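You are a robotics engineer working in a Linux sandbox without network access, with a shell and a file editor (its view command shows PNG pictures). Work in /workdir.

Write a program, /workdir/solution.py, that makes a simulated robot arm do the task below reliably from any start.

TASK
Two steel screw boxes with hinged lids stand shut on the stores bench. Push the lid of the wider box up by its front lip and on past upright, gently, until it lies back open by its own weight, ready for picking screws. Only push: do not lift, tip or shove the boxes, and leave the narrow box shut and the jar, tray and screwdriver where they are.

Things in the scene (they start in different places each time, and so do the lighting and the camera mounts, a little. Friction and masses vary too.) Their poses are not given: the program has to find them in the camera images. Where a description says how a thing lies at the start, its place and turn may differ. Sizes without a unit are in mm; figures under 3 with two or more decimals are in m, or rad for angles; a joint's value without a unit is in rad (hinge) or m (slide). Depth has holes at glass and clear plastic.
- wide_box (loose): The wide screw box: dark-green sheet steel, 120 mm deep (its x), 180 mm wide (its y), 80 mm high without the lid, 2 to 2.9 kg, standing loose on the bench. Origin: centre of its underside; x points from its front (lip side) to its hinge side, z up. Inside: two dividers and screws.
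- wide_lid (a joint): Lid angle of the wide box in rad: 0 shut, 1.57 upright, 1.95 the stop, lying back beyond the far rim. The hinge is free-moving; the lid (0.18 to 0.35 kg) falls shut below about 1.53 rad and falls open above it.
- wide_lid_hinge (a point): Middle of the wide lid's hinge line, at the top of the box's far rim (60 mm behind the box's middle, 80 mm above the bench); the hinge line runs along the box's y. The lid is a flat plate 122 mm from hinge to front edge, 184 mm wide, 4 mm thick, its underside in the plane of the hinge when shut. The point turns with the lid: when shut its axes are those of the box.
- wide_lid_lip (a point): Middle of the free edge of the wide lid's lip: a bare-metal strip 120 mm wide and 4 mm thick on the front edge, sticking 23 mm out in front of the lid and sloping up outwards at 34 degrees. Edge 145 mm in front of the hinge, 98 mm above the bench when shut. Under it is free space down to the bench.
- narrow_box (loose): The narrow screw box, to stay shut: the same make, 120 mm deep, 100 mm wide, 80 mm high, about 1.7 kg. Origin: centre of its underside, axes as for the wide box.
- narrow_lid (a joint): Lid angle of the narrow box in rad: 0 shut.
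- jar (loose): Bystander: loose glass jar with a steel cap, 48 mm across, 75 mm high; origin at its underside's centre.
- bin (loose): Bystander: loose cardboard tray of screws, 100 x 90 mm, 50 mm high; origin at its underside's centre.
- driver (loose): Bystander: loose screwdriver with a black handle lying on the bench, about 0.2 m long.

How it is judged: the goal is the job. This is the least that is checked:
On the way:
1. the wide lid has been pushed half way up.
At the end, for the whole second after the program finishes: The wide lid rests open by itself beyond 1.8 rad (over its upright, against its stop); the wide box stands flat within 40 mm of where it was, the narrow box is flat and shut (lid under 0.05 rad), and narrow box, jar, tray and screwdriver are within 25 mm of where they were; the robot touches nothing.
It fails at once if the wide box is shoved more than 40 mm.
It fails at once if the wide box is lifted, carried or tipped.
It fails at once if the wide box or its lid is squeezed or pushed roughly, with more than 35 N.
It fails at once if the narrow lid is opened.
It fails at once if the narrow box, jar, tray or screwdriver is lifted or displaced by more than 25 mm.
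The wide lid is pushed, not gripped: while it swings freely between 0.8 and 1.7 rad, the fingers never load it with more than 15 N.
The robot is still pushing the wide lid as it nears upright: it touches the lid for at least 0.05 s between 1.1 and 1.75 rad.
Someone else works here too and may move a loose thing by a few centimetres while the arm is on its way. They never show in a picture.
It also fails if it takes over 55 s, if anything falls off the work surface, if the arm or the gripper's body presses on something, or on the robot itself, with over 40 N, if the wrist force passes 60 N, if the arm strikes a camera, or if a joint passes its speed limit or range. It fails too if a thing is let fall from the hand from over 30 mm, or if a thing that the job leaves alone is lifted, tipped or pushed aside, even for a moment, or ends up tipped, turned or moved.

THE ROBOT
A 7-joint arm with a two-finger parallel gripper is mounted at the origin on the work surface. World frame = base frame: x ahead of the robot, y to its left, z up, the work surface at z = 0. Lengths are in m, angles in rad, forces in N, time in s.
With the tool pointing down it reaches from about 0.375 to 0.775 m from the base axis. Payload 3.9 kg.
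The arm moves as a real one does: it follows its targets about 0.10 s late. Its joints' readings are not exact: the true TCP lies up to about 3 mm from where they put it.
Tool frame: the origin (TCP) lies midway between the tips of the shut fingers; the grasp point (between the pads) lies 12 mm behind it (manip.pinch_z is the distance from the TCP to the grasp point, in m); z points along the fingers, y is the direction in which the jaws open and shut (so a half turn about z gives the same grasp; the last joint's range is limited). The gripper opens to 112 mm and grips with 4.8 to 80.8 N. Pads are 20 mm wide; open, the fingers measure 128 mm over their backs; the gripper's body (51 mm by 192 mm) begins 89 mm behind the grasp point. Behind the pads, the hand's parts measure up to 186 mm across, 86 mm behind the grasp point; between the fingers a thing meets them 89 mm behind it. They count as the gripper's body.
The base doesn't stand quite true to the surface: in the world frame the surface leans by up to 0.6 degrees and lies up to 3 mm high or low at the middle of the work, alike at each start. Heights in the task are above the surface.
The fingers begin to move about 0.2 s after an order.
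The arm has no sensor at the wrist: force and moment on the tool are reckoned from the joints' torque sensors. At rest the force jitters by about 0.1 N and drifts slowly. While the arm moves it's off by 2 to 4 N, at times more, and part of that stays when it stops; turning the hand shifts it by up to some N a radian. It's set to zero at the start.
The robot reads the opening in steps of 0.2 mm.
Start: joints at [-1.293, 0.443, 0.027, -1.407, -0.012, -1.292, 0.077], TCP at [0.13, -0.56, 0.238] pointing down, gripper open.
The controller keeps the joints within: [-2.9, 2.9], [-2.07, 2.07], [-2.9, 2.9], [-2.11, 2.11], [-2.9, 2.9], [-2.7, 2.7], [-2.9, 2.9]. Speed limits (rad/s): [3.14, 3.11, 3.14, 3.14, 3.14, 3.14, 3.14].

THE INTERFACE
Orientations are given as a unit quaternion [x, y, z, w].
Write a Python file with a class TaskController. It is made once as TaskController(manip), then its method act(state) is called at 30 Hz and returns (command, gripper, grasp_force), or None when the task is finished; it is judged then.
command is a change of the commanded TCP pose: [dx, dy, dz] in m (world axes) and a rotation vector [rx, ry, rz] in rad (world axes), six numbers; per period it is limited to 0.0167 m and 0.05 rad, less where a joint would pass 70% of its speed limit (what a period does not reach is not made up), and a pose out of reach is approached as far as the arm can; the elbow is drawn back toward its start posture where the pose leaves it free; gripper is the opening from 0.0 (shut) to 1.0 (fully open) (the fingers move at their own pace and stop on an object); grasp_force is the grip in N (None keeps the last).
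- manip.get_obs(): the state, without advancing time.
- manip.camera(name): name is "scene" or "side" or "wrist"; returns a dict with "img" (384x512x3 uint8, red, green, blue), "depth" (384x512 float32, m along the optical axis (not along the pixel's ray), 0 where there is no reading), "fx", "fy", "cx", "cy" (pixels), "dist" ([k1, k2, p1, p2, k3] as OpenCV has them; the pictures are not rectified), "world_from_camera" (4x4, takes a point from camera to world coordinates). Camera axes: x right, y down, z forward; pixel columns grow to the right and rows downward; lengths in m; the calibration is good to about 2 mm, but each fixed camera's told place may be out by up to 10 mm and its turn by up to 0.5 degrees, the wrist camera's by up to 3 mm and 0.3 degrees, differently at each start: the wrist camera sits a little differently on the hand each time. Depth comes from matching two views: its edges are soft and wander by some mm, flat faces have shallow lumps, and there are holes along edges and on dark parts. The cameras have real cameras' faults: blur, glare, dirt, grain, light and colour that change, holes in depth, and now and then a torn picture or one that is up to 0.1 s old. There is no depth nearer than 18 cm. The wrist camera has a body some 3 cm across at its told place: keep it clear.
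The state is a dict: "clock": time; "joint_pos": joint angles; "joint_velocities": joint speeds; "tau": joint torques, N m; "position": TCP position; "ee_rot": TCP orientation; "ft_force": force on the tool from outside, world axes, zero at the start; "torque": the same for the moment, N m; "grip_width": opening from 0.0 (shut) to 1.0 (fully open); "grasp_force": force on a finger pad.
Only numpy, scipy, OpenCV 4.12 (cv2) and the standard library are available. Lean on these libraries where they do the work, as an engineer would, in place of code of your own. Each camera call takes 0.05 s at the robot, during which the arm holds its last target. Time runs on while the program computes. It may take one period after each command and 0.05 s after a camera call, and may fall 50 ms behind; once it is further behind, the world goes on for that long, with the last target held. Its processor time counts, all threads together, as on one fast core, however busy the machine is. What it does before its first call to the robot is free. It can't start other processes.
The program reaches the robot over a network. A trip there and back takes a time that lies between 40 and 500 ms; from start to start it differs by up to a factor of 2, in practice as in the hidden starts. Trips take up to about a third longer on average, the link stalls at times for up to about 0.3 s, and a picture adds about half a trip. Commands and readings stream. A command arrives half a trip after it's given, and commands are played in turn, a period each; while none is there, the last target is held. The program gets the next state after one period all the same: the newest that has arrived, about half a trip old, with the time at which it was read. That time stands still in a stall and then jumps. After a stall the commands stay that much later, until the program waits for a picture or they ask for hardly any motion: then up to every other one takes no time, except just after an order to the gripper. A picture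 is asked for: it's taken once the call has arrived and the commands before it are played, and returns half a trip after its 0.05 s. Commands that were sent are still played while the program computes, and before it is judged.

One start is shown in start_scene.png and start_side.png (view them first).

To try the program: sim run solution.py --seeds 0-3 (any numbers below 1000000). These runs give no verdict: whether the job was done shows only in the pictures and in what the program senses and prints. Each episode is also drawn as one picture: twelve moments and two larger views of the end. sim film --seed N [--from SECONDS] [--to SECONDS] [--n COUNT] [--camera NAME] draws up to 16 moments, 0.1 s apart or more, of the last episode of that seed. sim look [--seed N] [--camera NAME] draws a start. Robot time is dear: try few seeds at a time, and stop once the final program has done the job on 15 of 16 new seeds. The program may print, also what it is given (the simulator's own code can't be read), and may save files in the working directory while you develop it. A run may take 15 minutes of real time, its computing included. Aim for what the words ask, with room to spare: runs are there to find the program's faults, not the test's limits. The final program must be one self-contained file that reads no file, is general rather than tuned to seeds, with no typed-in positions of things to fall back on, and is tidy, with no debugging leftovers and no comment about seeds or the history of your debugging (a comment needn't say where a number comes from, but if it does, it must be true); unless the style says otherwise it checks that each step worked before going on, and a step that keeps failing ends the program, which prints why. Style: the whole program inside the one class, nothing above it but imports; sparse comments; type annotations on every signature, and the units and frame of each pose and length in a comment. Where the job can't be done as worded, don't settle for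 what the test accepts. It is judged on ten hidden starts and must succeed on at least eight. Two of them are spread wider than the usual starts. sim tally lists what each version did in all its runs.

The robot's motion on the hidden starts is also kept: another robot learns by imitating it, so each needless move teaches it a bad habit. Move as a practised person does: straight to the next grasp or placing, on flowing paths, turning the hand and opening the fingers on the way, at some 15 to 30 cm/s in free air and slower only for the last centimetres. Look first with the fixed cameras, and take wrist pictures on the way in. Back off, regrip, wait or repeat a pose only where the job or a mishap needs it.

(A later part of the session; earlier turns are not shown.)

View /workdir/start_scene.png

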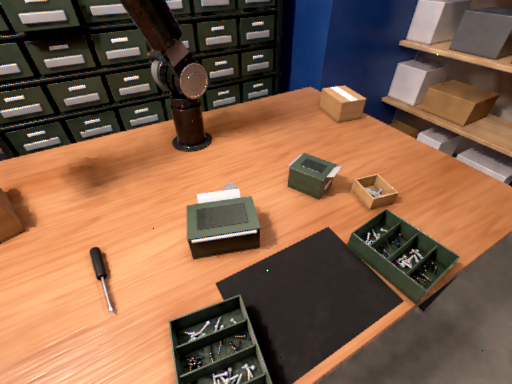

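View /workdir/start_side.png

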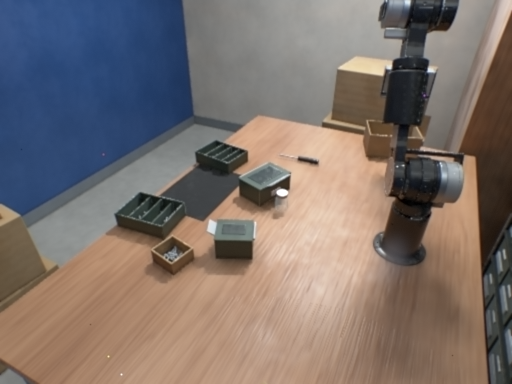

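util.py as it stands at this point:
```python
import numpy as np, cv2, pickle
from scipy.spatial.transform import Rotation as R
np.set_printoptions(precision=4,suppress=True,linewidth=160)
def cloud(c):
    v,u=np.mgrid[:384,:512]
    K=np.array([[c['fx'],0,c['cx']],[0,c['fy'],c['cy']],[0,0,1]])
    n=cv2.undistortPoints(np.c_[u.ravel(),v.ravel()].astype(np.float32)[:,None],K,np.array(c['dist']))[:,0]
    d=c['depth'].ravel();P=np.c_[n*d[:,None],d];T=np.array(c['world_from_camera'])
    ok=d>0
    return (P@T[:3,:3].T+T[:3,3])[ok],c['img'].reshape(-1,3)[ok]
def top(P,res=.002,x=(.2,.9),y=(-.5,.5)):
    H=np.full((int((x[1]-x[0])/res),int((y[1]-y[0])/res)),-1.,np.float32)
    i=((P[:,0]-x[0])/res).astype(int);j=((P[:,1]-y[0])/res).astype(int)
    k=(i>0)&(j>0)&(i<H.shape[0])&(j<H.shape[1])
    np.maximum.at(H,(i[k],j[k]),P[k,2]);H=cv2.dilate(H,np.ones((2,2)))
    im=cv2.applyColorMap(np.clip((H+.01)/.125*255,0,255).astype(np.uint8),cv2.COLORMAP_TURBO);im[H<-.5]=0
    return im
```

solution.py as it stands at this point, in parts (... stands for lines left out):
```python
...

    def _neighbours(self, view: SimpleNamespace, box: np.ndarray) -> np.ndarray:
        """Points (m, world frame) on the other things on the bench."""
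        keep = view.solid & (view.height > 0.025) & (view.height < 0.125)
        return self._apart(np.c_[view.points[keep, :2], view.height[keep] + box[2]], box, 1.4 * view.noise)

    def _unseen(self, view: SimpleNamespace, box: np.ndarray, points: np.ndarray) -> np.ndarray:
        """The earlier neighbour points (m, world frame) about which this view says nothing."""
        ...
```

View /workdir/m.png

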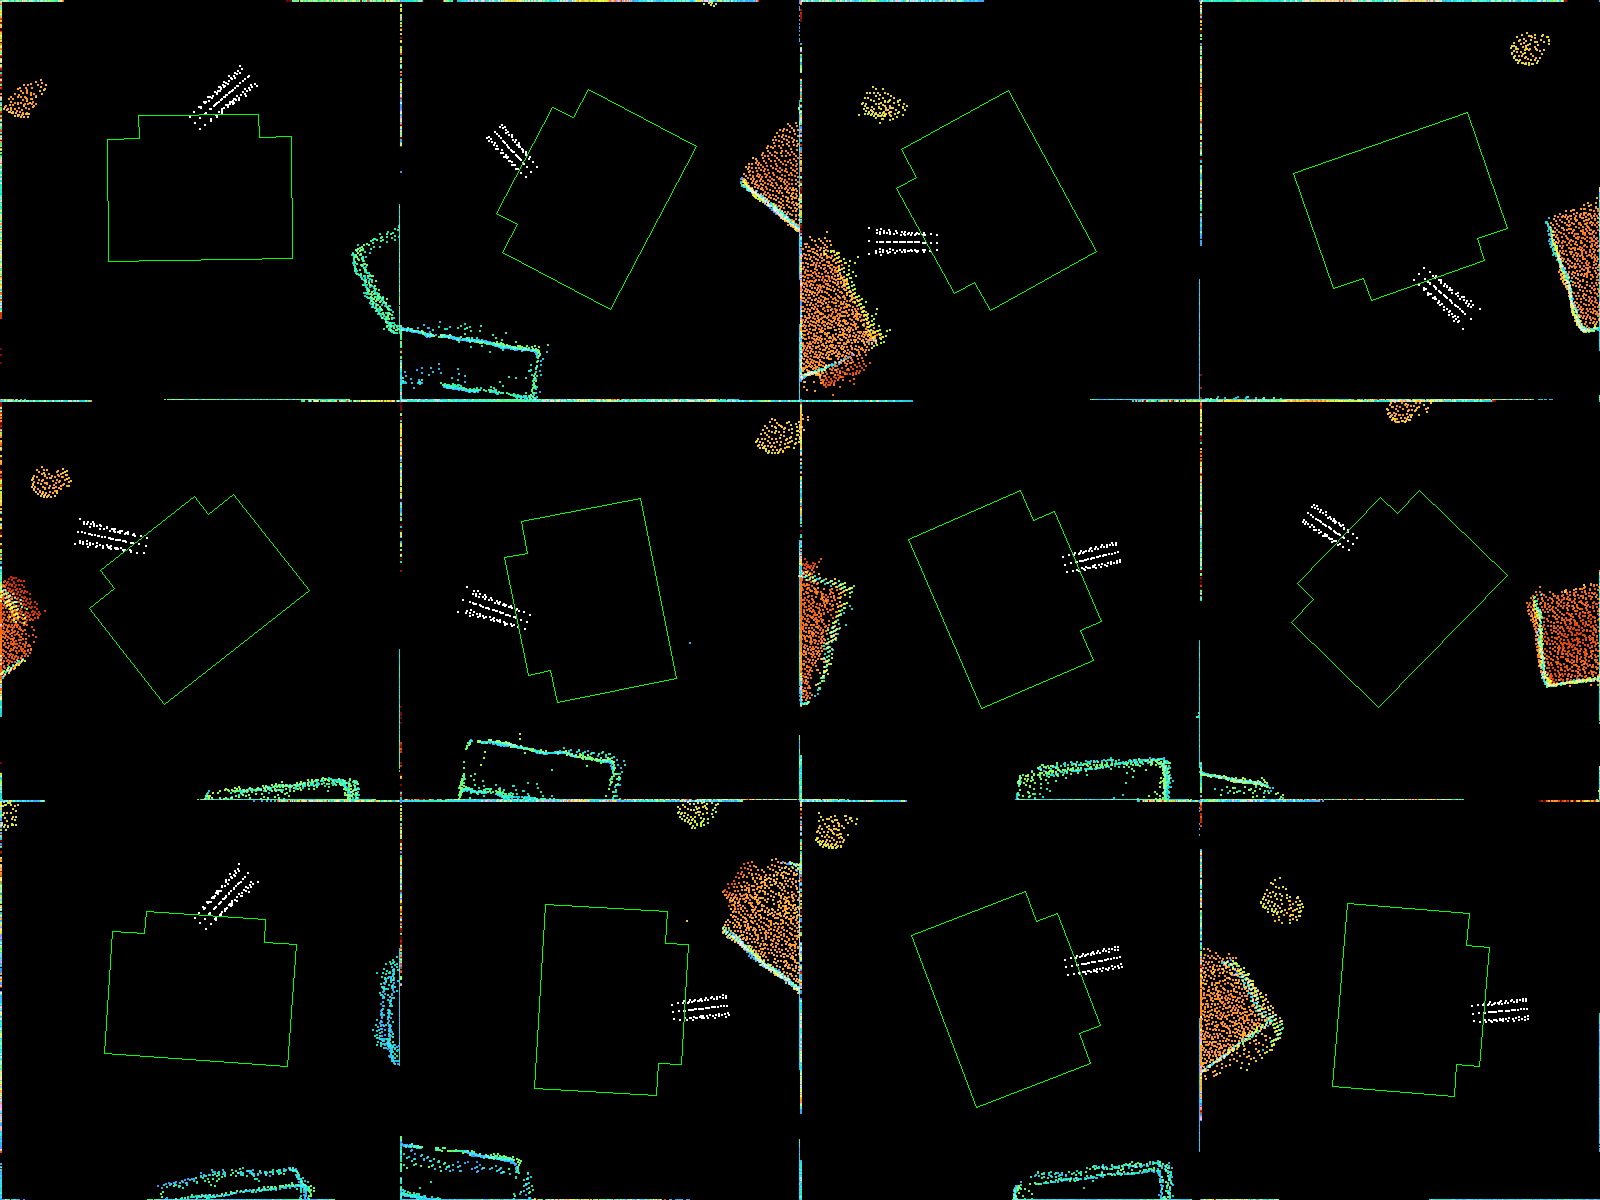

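```bash
cd /workdir; python3 - <<'E'
s=open('solution.py').read()
s=s.replace("""        keep = view.solid & (view.height > 0.025) & (view.height < 0.125)
""","""        keep = view.solid & (view.height > 0.025) & (view.height < 0.125)
        keep &= cv2.blur(keep.reshape(view.shape).astype(np.float32), (5, 5)).ravel() > 0.3
""")
open('solution.py','w').write(s)
E
cat > wrap.txt <<'E'

import pickle
Base=TaskController
class TaskController(Base):
    def __init__(s,m):
        s.log=[];s.shots=[];s.ev=[]
        class P:
            def camera(_,n):
                c=m.camera(n);s.shots.append((n,s.state['clock'],c));return c
            def get_obs(_): return m.get_obs()
        super().__init__(P())
    def _locate(s,v,p):
        b=super()._locate(v,p);print('t',s.state['clock'],'box',None if b is None else b.round(4));s.ev.append(('box',len(s.log),b));return b
    def _choose_hook(s,b,n,near):
        h,r=super()._choose_hook(b,n,near);print('  hook',np.degrees([s.hooks.heading[h],s.hooks.tilt[h]]).round(),(s.hooks.under[h]+s.hooks.nose[h]).round(3),'room %.3f'%r);s.ev.append(('hook',len(s.log),h));return h,r
    def act(s,st):
        r=super().act(st);s.log.append((st,s.pose.copy()))
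        if r is None:
            for n in('scene','side'): s.manip.camera(n)
            Q=np.array([l[0]['joint_pos'] for l in s.log]);print('q',Q.min(0).round(2),Q.max(0).round(2))
            n='/workdir/data/r%d.pkl'%(int(abs(s.shots[0][2]['world_from_camera'][0,3])*1e9)%100000);print(n)
            pickle.dump((s.log,s.shots,s.ev),open(n,'wb'))
        return r
E
cat solution.py wrap.txt > dev.py; sim run dev.py --seeds 0-3
```

```text
seed 0: ran (11.78 s, 0.1 s of it while the program computed)
  peaks (forces smoothed over 0.04 s; joint_speed as a share of its limit): {'wrist_N': 2.16, 'joint_speed': 0.7}
  printed:
    t 0.0 box [0.516  0.1999 0.0054 0.0135]
      hook [-50.  43.] [-0.072  0.     0.067] room 0.147
    t 4.55 box [ 0.5142  0.2058 -0.0041  0.0131]
      hook [-50.  43.] [-0.072  0.     0.067] room 0.145
    Done: the wide lid lies open at 1.90 rad.
    q [-1.29  0.   -1.26 -2.11 -0.44 -1.29  0.08] [ 1.84  1.02  0.11 -1.41  0.25 -0.61  1.93]
    /workdir/data/r94540.pkl
seed 1: ran (9.98 s, 0.1 s of it while the program computed)
  peaks (forces smoothed over 0.04 s; joint_speed as a share of its limit): {'wrist_N': 1.78, 'joint_speed': 0.35}
  printed:
    t 0.0 box [ 0.6086 -0.0946 -0.0039  1.0849]
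      hook [-20.  38.] [-0.072  0.     0.074] room 0.176
    t 3.0583 box [ 0.6025 -0.0934 -0.0021  1.111 ]
      hook [-20.  38.] [-0.072  0.     0.074] room 0.171
    Done: the wide lid lies open at 1.98 rad.
    q [-1.29  0.33  0.03 -1.83 -0.01 -1.3  -1.85] [-0.54  0.6   0.5  -1.41  0.67 -0.71  0.08]
    /workdir/data/r40834.pkl
seed 2: ran (10.12 s, 0.1 s of it while the program computed)
  peaks (forces smoothed over 0.04 s; joint_speed as a share of its limit): {'wrist_N': 5.91, 'joint_speed': 0.29}
  printed:
    t 0.0 box [ 0.4681  0.09   -0.0043  2.0752]
      hook [-30.  43.] [-0.072  0.     0.075] room 0.031
    t 3.6583 box [ 4.6830e-01  7.6700e-02 -1.7000e-03  2.0804e+00]
      hook [-30.  43.] [-0.072  0.015  0.075] room 0.028
    Done: the wide lid lies open at 2.11 rad.
    q [-1.29  0.26  0.03 -1.94 -0.01 -1.45 -2.18] [-0.44  0.68  0.62 -1.41  0.73 -1.06  0.08]
    /workdir/data/r76089.pkl
seed 3: ran (10.61 s, 0.1 s of it while the program computed)
  peaks (forces smoothed over 0.04 s; joint_speed as a share of its limit): {'wrist_N': 3.26, 'joint_speed': 0.66}
  printed:
    t 0.0 box [ 5.3530e-01 -9.9400e-02 -1.2000e-03  3.4781e+00]
      hook [30. 43.] [-0.072  0.     0.075] room 0.099
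    t 3.9583 box [ 5.3770e-01 -1.0140e-01  1.6000e-03  3.4984e+00]
      hook [30. 43.] [-0.072  0.     0.075] room 0.093
    Done: the wide lid lies open at 1.96 rad.
    q [-1.29  0.27 -0.07 -1.74 -1.03 -2.25  0.08] [ 0.22  1.32  0.55 -0.21 -0.01 -1.15  2.6 ]
    /workdir/data/r93021.pkl
seed 0 drawn, picture: /workdir/pics/film_17_0.png
seed 1 drawn, picture: /workdir/pics/film_17_1.png
seed 2 drawn, picture: /workdir/pics/film_17_2.png
seed 3 drawn, picture: /workdir/pics/film_17_3.png
4 run
```

View /workdir/pics/film_17_0.png

View /workdir/pics/film_17_2.png

```bash
cd /workdir; cat > lg.py <<'E'
from util import *
import sys
from solution import TaskController as T
c=T(None)
for n in sys.argv[1:]:
    log,shots,ev=pickle.load(open(f'data/r{n}.pkl','rb'));b=[e[2] for e in ev if e[0]=='box'][-1];print(n)
    for st,p in log[::6]: print('%.2f'%st['clock'],st['joint_pos'].round(2),(c._to_box(st['position'],b)*1e3).round(),(c._to_box(p[:3],b)*1e3).round(),c._turned(st['ft_force'],-b[3]).round(1))
E
python3 lg.py 94540 76089 93021; sim film --seed 2 --from 4.4 --to 8.6 --n 16 --camera wrist
```

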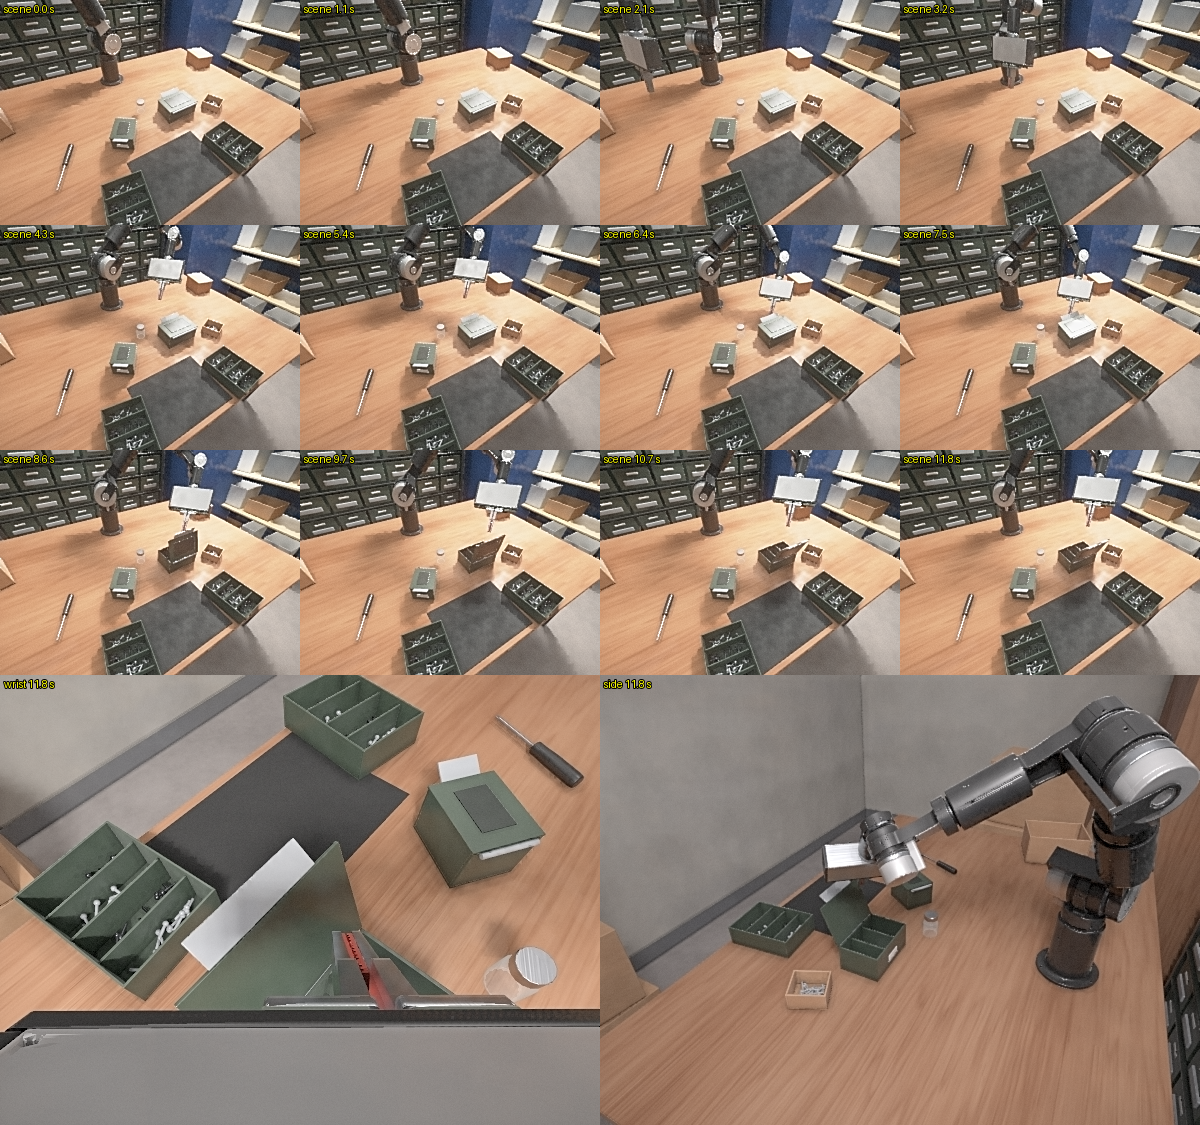

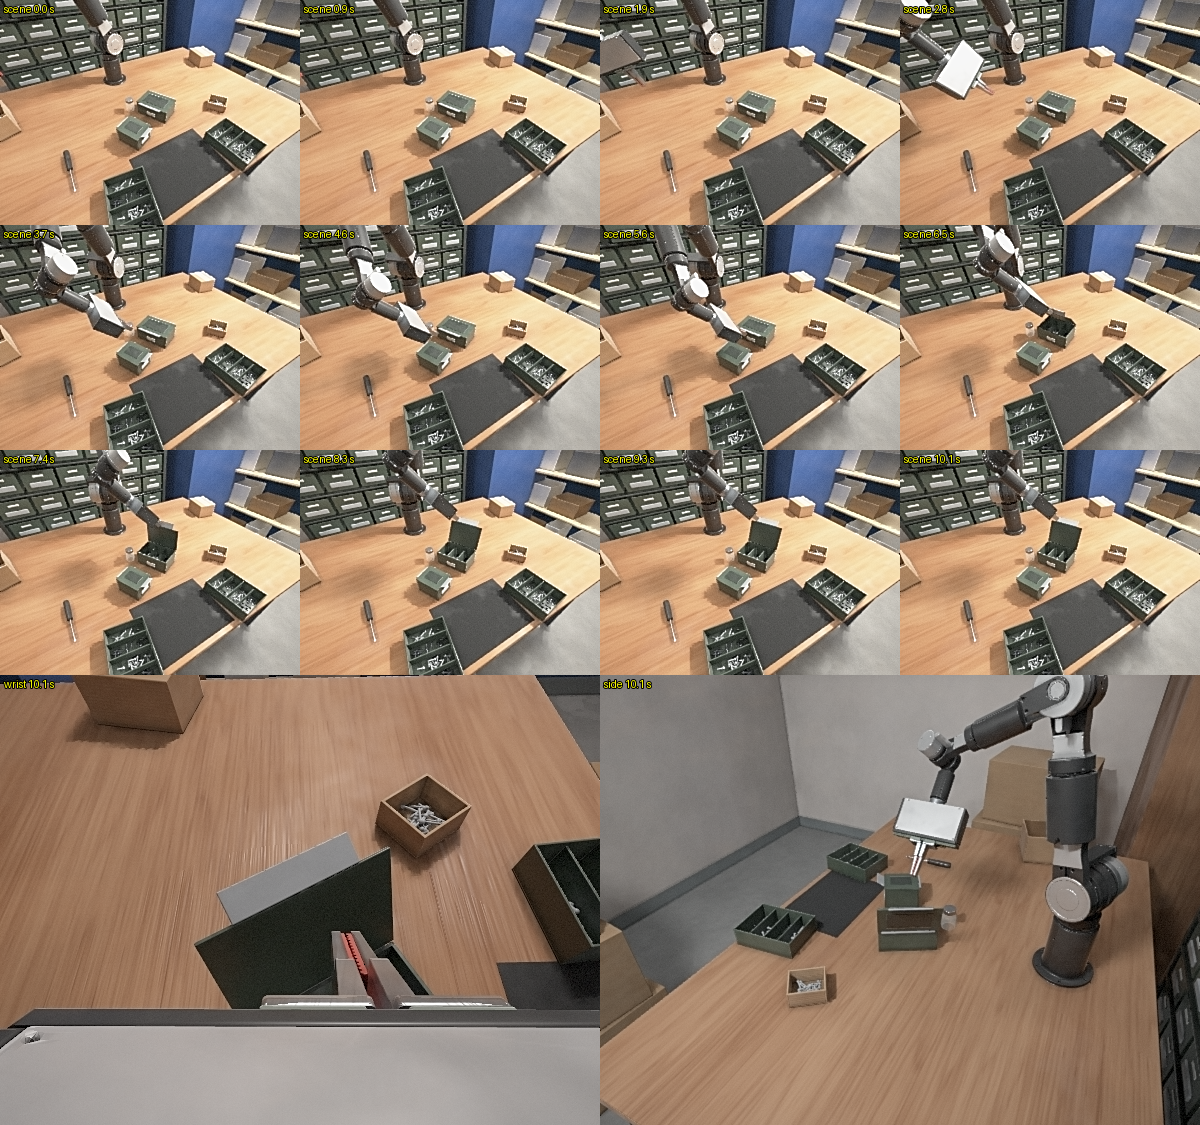

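```text
94540
0.00 [-1.29  0.44  0.03 -1.41 -0.01 -1.29  0.08] [-394. -760.  242.] [-394. -760.  242.] [0. 0. 0.]
0.68 [-1.29  0.44  0.03 -1.41 -0.01 -1.29  0.08] [-394. -760.  242.] [-390. -758.  242.] [-0.  -0.1 -0. ]
0.88 [-1.29  0.44  0.03 -1.41 -0.01 -1.29  0.08] [-394. -760.  242.] [-367. -742.  242.] [-0.2 -0.5  0.4]
1.07 [-1.27  0.42  0.03 -1.44 -0.01 -1.27  0.09] [-381. -751.  242.] [-326. -711.  241.] [-2.1 -1.5 -0.3]
1.28 [-1.2   0.36  0.03 -1.53  0.   -1.2   0.14] [-343. -724.  242.] [-283. -675.  240.] [-2.7 -0.6 -0.2]
1.48 [-1.11  0.3   0.04 -1.63  0.01 -1.12  0.2 ] [-301. -690.  242.] [-245. -635.  238.] [-2.3 -0.5 -1.1]
1.68 [-1.01  0.23  0.05 -1.73  0.01 -1.04  0.28] [-258. -649.  240.] [-210. -591.  236.] [-2.1 -1.2 -0.5]
1.88 [-0.91  0.16  0.06 -1.83 -0.01 -0.95  0.38] [-222. -606.  237.] [-180. -544.  232.] [-1.4 -1.1 -1.5]
2.08 [-0.79  0.1   0.08 -1.93 -0.05 -0.87  0.51] [-190. -560.  234.] [-155. -494.  228.] [-1.6 -0.8 -1.3]
2.27 [-0.67  0.04  0.1  -2.02 -0.12 -0.8   0.66] [-165. -514.  231.] [-135. -442.  224.] [-2.8 -0.8 -0.8]
2.48 [-0.43  0.    0.03 -2.1  -0.22 -0.74  0.87] [-139. -459.  227.] [-120. -389.  219.] [-0.1 -0.6 -3.8]
2.68 [ 0.01  0.02 -0.28 -2.11 -0.3  -0.71  1.03] [-129. -423.  226.] [-110. -334.  213.] [-1.8 -1.8 -2. ]
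2.87 [ 0.41  0.07 -0.57 -2.11 -0.33 -0.69  1.17] [-123. -392.  221.] [-104. -279.  207.] [-1.5 -1.9 -1.3]
3.08 [ 0.89  0.18 -0.93 -2.11 -0.27 -0.65  1.25] [-118. -353.  214.] [-103. -223.  201.] [-1.1 -1.7 -1.4]
3.28 [ 1.23  0.39 -1.19 -2.11 -0.02 -0.61  1.18] [-117. -300.  206.] [-105. -168.  195.] [-1.2 -1.  -1.9]
3.48 [ 1.41  0.56 -1.26 -2.11  0.13 -0.61  1.19] [-116. -245.  200.] [-110. -112.  188.] [-0.9 -0.5 -1.6]
3.68 [ 1.55  0.66 -1.26 -2.1   0.18 -0.64  1.28] [-123. -192.  193.] [-118.  -57.  181.] [-1.  -1.  -2.3]
3.88 [ 1.66  0.76 -1.25 -2.06  0.21 -0.7   1.37] [-129. -141.  188.] [-129.   -3.  174.] [-1.  -1.1 -2.4]
4.08 [ 1.74  0.85 -1.23 -2.    0.24 -0.77  1.45] [-138.  -86.  182.] [-140.   45.  168.] [-1.  -1.8 -2.2]
4.28 [ 1.81  0.93 -1.2  -1.92  0.25 -0.85  1.53] [-149.  -34.  176.] [-146.   70.  165.] [-1.5 -0.5 -2.5]
4.48 [ 1.84  0.96 -1.17 -1.86  0.24 -0.91  1.6 ] [-159.    3.  170.] [-147.   74.  164.] [-1.8 -0.1 -1.7]
4.90 [ 1.84  0.95 -1.12 -1.85  0.18 -0.93  1.67] [-161.   14.  168.] [-147.   74.  164.] [-1.7 -1.6 -3.1]
5.11 [ 1.84  0.93 -1.1  -1.85  0.16 -0.93  1.69] [-161.   15.  169.] [-161.   15.  168.] [-2.3 -1.8 -3. ]
5.31 [ 1.83  0.91 -1.08 -1.85  0.12 -0.93  1.72] [-160.   16.  169.] [-154.   23.  159.] [-1.4 -1.4 -2.9]
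5.51 [ 1.81  0.91 -1.05 -1.85  0.09 -0.92  1.75] [-157.   18.  161.] [-141.   39.  140.] [-2.4 -2.5 -2.2]
5.71 [ 1.77  0.94 -0.98 -1.82  0.06 -0.9   1.8 ] [-144.   34.  143.] [-129.   50.  121.] [-0.8 -1.8 -1.8]
5.91 [ 1.73  0.97 -0.93 -1.79  0.03 -0.88  1.84] [-131.   47.  124.] [-116.   41.  100.] [-2.4 -1.  -1.1]
6.11 [ 1.69  0.99 -0.88 -1.8  -0.01 -0.83  1.87] [-117.   46.  104.] [-105.   27.   81.] [-2.4  0.9 -1.9]
6.29 [ 1.64  1.   -0.85 -1.83 -0.04 -0.77  1.89] [-106.   33.   86.] [-97.  18.  68.] [-1.8  0.5 -1.4]
6.50 [ 1.61  1.01 -0.82 -1.85 -0.06 -0.72  1.91] [-97.  20.  71.] [-90.  10.  61.] [-2.8 -0.5 -1.6]
6.71 [ 1.58  1.02 -0.8  -1.87 -0.08 -0.68  1.92] [-91.  10.  61.] [-84.   2.  62.] [-1.4  1.2 -2.6]
6.91 [ 1.56  1.02 -0.8  -1.88 -0.1  -0.66  1.93] [-84.   1.  59.] [-82.   1.  71.] [-2.4  0.7 -1.9]
7.11 [ 1.55  1.   -0.8  -1.88 -0.12 -0.66  1.93] [-81.  -0.  66.] [-82.   1.  82.] [-2.4  0.3 -3.7]
7.30 [ 1.55  0.97 -0.8  -1.88 -0.14 -0.69  1.93] [-82.  -1.  77.] [-80.   1.  97.] [-1.5 -1.7 -5.6]
7.50 [ 1.55  0.94 -0.8  -1.88 -0.16 -0.71  1.93] [-83.  -2.  90.] [-73.   1. 121.] [-1.4 -0.4 -4.8]
7.71 [ 1.54  0.89 -0.81 -1.86 -0.19 -0.76  1.92] [-76.  -1. 115.] [-59.   1. 147.] [-3.1 -1.4 -5.9]
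7.91 [ 1.52  0.84 -0.81 -1.82 -0.23 -0.81  1.9 ] [-62.  -1. 142.] [-41.   1. 170.] [-2.  -0.4 -5.2]
8.11 [ 1.47  0.8  -0.8  -1.78 -0.27 -0.86  1.88] [-43.  -2. 168.] [-17.   1. 189.] [-2.9  0.  -4.1]
8.30 [ 1.42  0.78 -0.78 -1.73 -0.3  -0.89  1.85] [-22.  -2. 185.] [  8.   1. 201.] [-3.9 -1.2 -3.3]
8.51 [ 1.35  0.77 -0.75 -1.67 -0.33 -0.92  1.82] [  5.  -2. 200.] [ 29.   1. 206.] [-2.6  0.5 -3.6]
8.71 [ 1.29  0.76 -0.71 -1.62 -0.35 -0.94  1.8 ] [ 26.  -2. 206.] [ 43.   1. 208.] [-3.  -1.  -2.6]
8.89 [ 1.25  0.76 -0.69 -1.59 -0.36 -0.95  1.8 ] [ 40.  -1. 208.] [ 54.   1. 208.] [-3.4 -0.6 -2.7]
9.11 [ 1.21  0.76 -0.66 -1.57 -0.38 -0.96  1.79] [ 52.  -0. 209.] [ 65.   1. 207.] [-3.3 -1.4 -3.5]
9.31 [ 1.18  0.76 -0.63 -1.55 -0.4  -0.96  1.79] [ 63.  -0. 209.] [ 63.   1. 217.] [-2.8 -1.  -2.7]
9.45 [ 1.17  0.76 -0.62 -1.54 -0.41 -0.97  1.79] [ 67.  -1. 210.] [ 46.   1. 238.] [-2.3 -0.6 -3.2]
9.69 [ 1.18  0.72 -0.62 -1.55 -0.43 -1.01  1.8 ] [ 56.  -2. 230.] [ 36.   1. 251.] [-0.  -1.5 -4.5]
76089
0.00 [-1.29  0.44  0.03 -1.41 -0.01 -1.29  0.08] [-391.  605.  240.] [-391.  605.  240.] [0. 0. 0.]
0.70 [-1.29  0.44  0.03 -1.41 -0.01 -1.29  0.08] [-391.  605.  240.] [-389.  601.  240.] [-0.  -0.1 -0.1]
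0.89 [-1.29  0.44  0.03 -1.41 -0.01 -1.29  0.07] [-391.  605.  240.] [-379.  579.  239.] [-0.8  0.8  0. ]
1.08 [-1.29  0.43  0.05 -1.43 -0.01 -1.31 -0.  ] [-382.  587.  240.] [-362.  537.  238.] [-1.9  2.7  0.3]
1.29 [-1.27  0.41  0.1  -1.46 -0.01 -1.35 -0.15] [-365.  547.  239.] [-343.  491.  236.] [-1.4  1.3 -0.2]
1.48 [-1.24  0.39  0.15 -1.5   0.01 -1.38 -0.3 ] [-347.  503.  237.] [-323.  446.  232.] [-1.2  1.1 -0.5]
1.69 [-1.22  0.37  0.2  -1.53  0.03 -1.41 -0.47] [-328.  455.  234.] [-304.  400.  228.] [-0.3  1.2 -0.1]
1.89 [-1.19  0.37  0.25 -1.56  0.07 -1.43 -0.63] [-309.  411.  230.] [-285.  355.  222.] [0.3 0.9 0.7]
2.10 [-1.16  0.37  0.3  -1.58  0.1  -1.44 -0.8 ] [-290.  363.  225.] [-266.  309.  216.] [ 0.2  1.2 -0.2]
2.30 [-1.13  0.37  0.35 -1.61  0.15 -1.45 -0.96] [-271.  318.  221.] [-246.  264.  208.] [-0.1  1.8  1.1]
2.50 [-1.1   0.39  0.39 -1.62  0.19 -1.45 -1.13] [-250.  273.  214.] [-227.  218.  199.] [-0.1  1.6  0. ]
2.69 [-1.07  0.41  0.44 -1.64  0.23 -1.43 -1.3 ] [-232.  229.  205.] [-208.  173.  189.] [-0.2  1.6  1.1]
2.90 [-1.04  0.44  0.49 -1.64  0.27 -1.4  -1.48] [-212.  182.  195.] [-188.  127.  177.] [1.2 1.2 0.1]
3.10 [-1.    0.49  0.54 -1.65  0.31 -1.37 -1.66] [-194.  136.  183.] [-169.   82.  165.] [-0.1  1.3  0.6]
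3.29 [-0.97  0.54  0.58 -1.65  0.34 -1.33 -1.84] [-174.   94.  171.] [-155.   50.  156.] [-0.6  1.3  0.8]
3.50 [-0.94  0.58  0.62 -1.64  0.36 -1.3  -1.99] [-156.   58.  159.] [-151.   39.  153.] [-0.8  2.1  0.4]
3.87 [-0.9   0.61  0.6  -1.62  0.39 -1.29 -2.07] [-150.   39.  154.] [-151.   38.  152.] [1.3 2.1 1.5]
4.08 [-0.9   0.61  0.59 -1.62  0.39 -1.29 -2.07] [-151.   38.  153.] [-144.   40.  140.] [0.2 0.8 2. ]
4.28 [-0.88  0.62  0.56 -1.63  0.4  -1.27 -2.1 ] [-149.   38.  144.] [-131.   40.  116.] [-0.5 -0.3  2.4]
4.47 [-0.85  0.63  0.54 -1.68  0.42 -1.22 -2.13] [-134.   40.  121.] [-115.   31.   96.] [-0.4  0.8  1.2]
4.67 [-0.82  0.65  0.52 -1.71  0.44 -1.16 -2.15] [-118.   32.   99.] [-102.   24.   80.] [-0.7  1.7  1.6]
4.87 [-0.78  0.67  0.5  -1.74  0.45 -1.11 -2.17] [-104.   25.   83.] [-93.  18.  70.] [-0.3  1.1  1. ]
5.08 [-0.76  0.68  0.48 -1.75  0.47 -1.08 -2.18] [-94.  19.  72.] [-84.  13.  69.] [-0.5  1.1  0.3]
5.28 [-0.73  0.68  0.47 -1.76  0.49 -1.06 -2.18] [-85.  15.  68.] [-82.  12.  77.] [-0.1  1.6  0.5]
5.47 [-0.72  0.67  0.45 -1.77  0.5  -1.07 -2.18] [-81.  13.  73.] [-81.  12.  90.] [-0.   1.5 -1.1]
5.67 [-0.71  0.64  0.44 -1.76  0.51 -1.1  -2.18] [-80.  14.  87.] [-76.  12. 111.] [-0.3  1.3 -2.3]
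5.88 [-0.7   0.6   0.43 -1.76  0.53 -1.13 -2.17] [-77.  13. 107.] [-65.  11. 137.] [-0.3  2.3 -2.5]
6.08 [-0.68  0.55  0.42 -1.76  0.55 -1.17 -2.15] [-69.  10. 135.] [-48.  10. 162.] [ 0.2  1.8 -1.9]
6.28 [-0.66  0.49  0.41 -1.77  0.58 -1.19 -2.13] [-53.   9. 160.] [-26.  10. 182.] [-5.7  2.1 -0.1]
6.48 [-0.63  0.43  0.39 -1.8   0.61 -1.21 -2.11] [-30.   9. 182.] [ -1.  10. 197.] [-4.6  1.8  2.9]
6.68 [-0.59  0.37  0.38 -1.84  0.64 -1.22 -2.09] [ -3.  10. 197.] [ 22.  10. 205.] [-3.5 -0.2  1.7]
6.88 [-0.56  0.33  0.37 -1.87  0.67 -1.21 -2.08] [ 21.  11. 205.] [ 38.  10. 208.] [-0.5 -0.3  1.2]
7.08 [-0.52  0.31  0.35 -1.9   0.69 -1.2  -2.08] [ 37.  11. 208.] [ 50.  10. 208.] [-1.5  2.4  0.5]
7.28 [-0.49  0.29  0.33 -1.92  0.71 -1.19 -2.08] [ 49.  10. 209.] [ 61.  10. 208.] [-0.7  2.3  2. ]
7.47 [-0.46  0.28  0.32 -1.93  0.72 -1.18 -2.08] [ 59.  10. 208.] [ 67.  10. 211.] [-0.3  1.7  0.8]
7.67 [-0.44  0.27  0.3  -1.94  0.73 -1.17 -2.08] [ 67.  10. 209.] [ 53.  10. 230.] [-0.5  0.7 -1.8]
7.88 [-0.44  0.26  0.28 -1.9   0.73 -1.23 -2.06] [ 58.   9. 227.] [ 39.  10. 249.] [ 0.8  1.6 -1.4]
8.08 [-0.44  0.26  0.26 -1.84  0.71 -1.29 -2.04] [ 43.   9. 247.] [ 36.  10. 251.] [1.9 1.4 0.7]
93021
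0.00 [-1.29  0.44  0.03 -1.41 -0.01 -1.29  0.08] [542. 287. 236.] [542. 287. 236.] [0. 0. 0.]
0.69 [-1.29  0.44  0.03 -1.41 -0.01 -1.29  0.08] [542. 287. 236.] [537. 285. 236.] [0.1 0.1 0.1]
0.89 [-1.29  0.44  0.03 -1.41 -0.01 -1.29  0.08] [540. 287. 237.] [512. 273. 236.] [ 1.9  1.1 -1.2]
1.08 [-1.25  0.42  0.02 -1.45 -0.02 -1.27  0.14] [525. 280. 236.] [466. 251. 235.] [ 3.8  1.3 -1.3]
1.28 [-1.14  0.37 -0.   -1.54 -0.06 -1.22  0.3 ] [487. 261. 236.] [415. 228. 233.] [ 2.   1.8 -1.8]
1.49 [-0.99  0.31 -0.02 -1.63 -0.11 -1.17  0.53] [434. 237. 235.] [364. 204. 231.] [ 1.5  1.4 -1.4]
1.70 [-0.83  0.28 -0.02 -1.7  -0.18 -1.15  0.78] [381. 212. 233.] [314. 180. 227.] [ 1.9  1.3 -0.9]
1.89 [-0.69  0.27 -0.02 -1.73 -0.24 -1.15  1.02] [335. 191. 230.] [263. 156. 223.] [ 1.9  1.4 -1.8]
2.08 [-0.55  0.27 -0.01 -1.74 -0.29 -1.17  1.26] [285. 169. 230.] [213. 133. 218.] [ 1.7  1.5 -0.8]
2.28 [-0.42  0.31  0.01 -1.73 -0.34 -1.21  1.49] [237. 143. 224.] [162. 109. 212.] [ 2.4  1.4 -0.7]
2.49 [-0.29  0.37  0.02 -1.68 -0.37 -1.27  1.7 ] [184. 119. 218.] [112.  85. 205.] [ 1.7  0.7 -1.5]
2.68 [-0.19  0.44  0.03 -1.61 -0.39 -1.34  1.87] [136.  97. 212.] [ 62.  62. 197.] [ 1.8  1.8 -2. ]
2.89 [-0.09  0.54  0.04 -1.5  -0.41 -1.43  2.04] [ 83.  72. 204.] [ 12.  38. 188.] [ 1.3  1.6 -1.9]
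3.08 [-0.01  0.63  0.05 -1.38 -0.42 -1.52  2.16] [ 37.  51. 197.] [-38.  15. 179.] [ 1.6  1.5 -1.4]
3.29 [ 0.06  0.76  0.06 -1.2  -0.43 -1.64  2.28] [-18.  26. 188.] [-88.  -8. 169.] [ 2.5  2.2 -2. ]
3.48 [ 0.12  0.89  0.07 -0.99 -0.45 -1.77  2.37] [-66.   4. 179.] [-133.  -30.  159.] [ 1.   1.7 -0.9]
3.69 [ 0.18  1.07  0.1  -0.69 -0.51 -1.95  2.42] [-118.  -19.  170.] [-158.  -41.  153.] [ 1.6  1.6 -1.6]
3.89 [ 0.22  1.27  0.15 -0.31 -0.62 -2.15  2.39] [-153.  -35.  163.] [-162.  -43.  152.] [-0.2  0.5  0.1]
4.33 [ 0.19  1.31  0.55 -0.21 -1.03 -2.25  2.37] [-161.  -43.  154.] [-159.  -42.  149.] [ 1.7  1.  -2.3]
4.53 [ 0.18  1.29  0.54 -0.27 -0.99 -2.23  2.41] [-158.  -43.  151.] [-145.  -33.  132.] [ 0.6  1.5 -1.5]
4.74 [ 0.14  1.21  0.45 -0.5  -0.84 -2.12  2.51] [-148.  -35.  141.] [-128.  -24.  112.] [-0.6 -0.2 -0.9]
4.93 [ 0.11  1.15  0.39 -0.68 -0.75 -2.01  2.56] [-132.  -25.  124.] [-112.  -14.   92.] [-0.5  1.2 -1.8]
5.13 [ 0.1   1.12  0.34 -0.8  -0.7  -1.92  2.59] [-116.  -17.  103.] [-100.   -8.   78.] [-0.6  0.7 -1.4]
5.34 [ 0.09  1.1   0.29 -0.88 -0.66 -1.84  2.6 ] [-101.   -8.   86.] [-91.  -2.  69.] [ 0.   1.  -1.3]
5.55 [ 0.09  1.09  0.25 -0.93 -0.63 -1.79  2.6 ] [-91.  -2.  73.] [-83.   2.  70.] [-1.   0.7 -1. ]
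5.74 [ 0.09  1.08  0.21 -0.96 -0.61 -1.76  2.6 ] [-82.   4.  70.] [-82.   3.  80.] [-0.8  0.6 -1.1]
5.93 [ 0.1   1.07  0.19 -0.97 -0.59 -1.75  2.59] [-79.   7.  76.] [-80.   3.  94.] [-1.5 -0.7 -4.5]
6.14 [ 0.11  1.06  0.16 -0.97 -0.58 -1.76  2.57] [-77.   6.  88.] [-75.   3. 116.] [-0.2  1.7 -4.5]
6.35 [ 0.12  1.03  0.14 -0.97 -0.56 -1.77  2.55] [-75.   5. 109.] [-62.   3. 142.] [ 0.4  0.2 -5.9]
6.54 [ 0.13  0.98  0.12 -0.99 -0.54 -1.78  2.53] [-66.   5. 135.] [-44.   3. 166.] [-1.4  1.  -3.6]
6.75 [ 0.14  0.92  0.09 -1.05 -0.52 -1.78  2.51] [-47.   5. 162.] [-21.   3. 186.] [-2.8  1.3 -3.1]
6.92 [ 0.14  0.87  0.06 -1.11 -0.51 -1.77  2.5 ] [-28.   5. 181.] [  4.   3. 199.] [-0.9  0.7 -4. ]
7.14 [ 0.15  0.8   0.03 -1.2  -0.49 -1.74  2.49] [ -1.   5. 199.] [ 26.   3. 206.] [-1.7  0.7 -3.1]
7.32 [ 0.16  0.75 -0.   -1.27 -0.48 -1.71  2.49] [ 20.   5. 208.] [ 41.   3. 208.] [-0.6  0.7 -2.5]
7.54 [ 0.16  0.72 -0.02 -1.33 -0.47 -1.68  2.49] [ 38.   5. 211.] [ 52.   3. 208.] [-2.   0.9 -1. ]
7.74 [ 0.17  0.7  -0.04 -1.37 -0.46 -1.66  2.48] [ 49.   5. 210.] [ 63.   3. 207.] [-0.5  1.3 -1.2]
7.93 [ 0.18  0.68 -0.05 -1.4  -0.46 -1.64  2.48] [ 59.   5. 210.] [ 65.   3. 213.] [-1.3  1.  -0.2]
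8.14 [ 0.18  0.67 -0.07 -1.43 -0.45 -1.62  2.48] [ 69.   5. 210.] [ 50.   3. 234.] [ 0.4  1.3 -3.3]
8.33 [ 0.19  0.66 -0.07 -1.41 -0.45 -1.64  2.47] [ 65.   5. 221.] [ 37.   3. 250.] [ 1.5  1.9 -3.5]
picture: /workdir/pics/part_0_2.png
```

View /workdir/pics/part_0_2.png

```bash
cd /workdir; cat > prof.py <<'E'
from util import *
import sys
from solution import TaskController as T
c=T(None);rows=[]
for n in sys.argv[1:]:
    log,shots,ev=pickle.load(open(f'data/r{n}.pkl','rb'));_,k,b=[e for e in ev if e[0]=='box'][-1]
    W=[s for s in shots if s[0]=='wrist'];r=[]
    for j,s in enumerate((W[0],W[-1])):
        pose=log[k-1][1] if j==0 else log[-1][1];Rt=c._rotation(pose).as_matrix();Tm=s[2]['world_from_camera']
        print(n,'cam in cmd tool',Rt.T@(Tm[:3,3]-pose[:3]),R.from_matrix(Rt.T@Tm[:3,:3]).as_rotvec())
    def side(L):
        im=np.zeros((480,600,3),'u1')
        for s,col in L:
            P=c._to_box(cloud(s[2])[0],b);P=P[abs(P[:,1])<.05];u=(P[:,0]*2000+300).astype(int);v=(470-P[:,2]*2000).astype(int);ok=(u>=0)&(u<600)&(v>=0)&(v<480);im[v[ok],u[ok]]=col
        o=np.array([[-.085,.1],[-.062,.0845],[.061,.0845],[.061,0],[-.06,0],[-.06,.08],[.06,.08],[.105,.193]]);cv2.polylines(im,[np.c_[o[:,0]*2000+300,470-o[:,1]*2000].astype(int)],0,(0,160,0));return im
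    S=[s for s in shots if s[0]=='scene']
    rows.append(np.hstack([cv2.resize(W[0][2]['img'][...,::-1],(640,480)),side([(W[0],(255,255,255)),(W[-1],(0,0,255))]),side([(S[0],(255,255,255)),(S[-1],(0,0,255))])]))
cv2.imwrite('m.png',np.vstack(rows))
E
python3 prof.py 94540 40834 76089 93021
```

View /workdir/m.png

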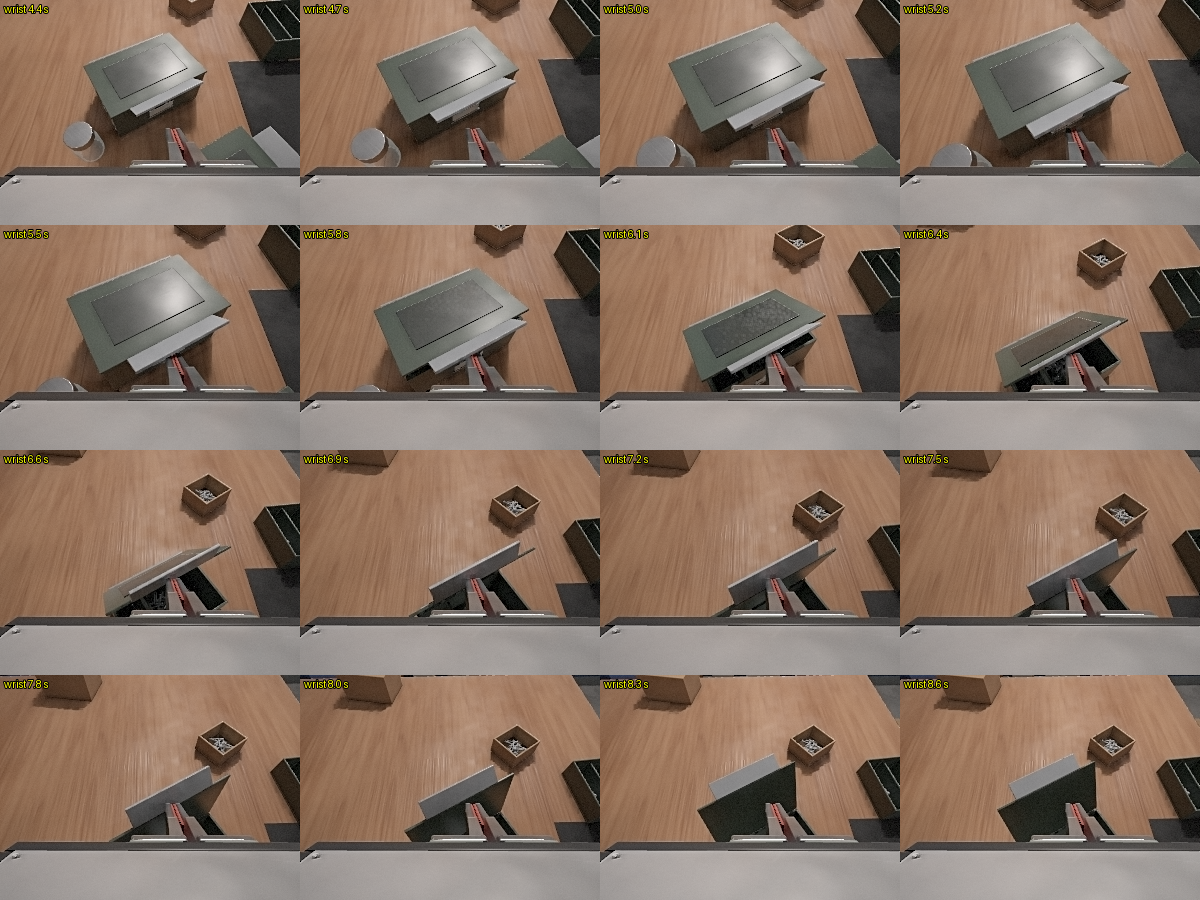

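```text
94540 cam in cmd tool [ 0.1125  0.0253 -0.1637] [-0.2394 -0.2245  1.5964]
94540 cam in cmd tool [ 0.0722 -0.0251 -0.1911] [-0.1878 -0.1886  1.567 ]
40834 cam in cmd tool [ 0.0729 -0.0251 -0.196 ] [-0.1879 -0.1838  1.5603]
40834 cam in cmd tool [ 0.0709 -0.0251 -0.1907] [-0.1851 -0.1853  1.5625]
76089 cam in cmd tool [ 0.0732 -0.0263 -0.1942] [-0.185  -0.1899  1.5607]
76089 cam in cmd tool [ 0.0716 -0.026  -0.1883] [-0.1833 -0.1845  1.5614]
93021 cam in cmd tool [ 0.069  -0.0217 -0.1924] [-0.1798 -0.1983  1.544 ]
93021 cam in cmd tool [ 0.0782 -0.0244 -0.1901] [-0.1895 -0.1972  1.5591]
```

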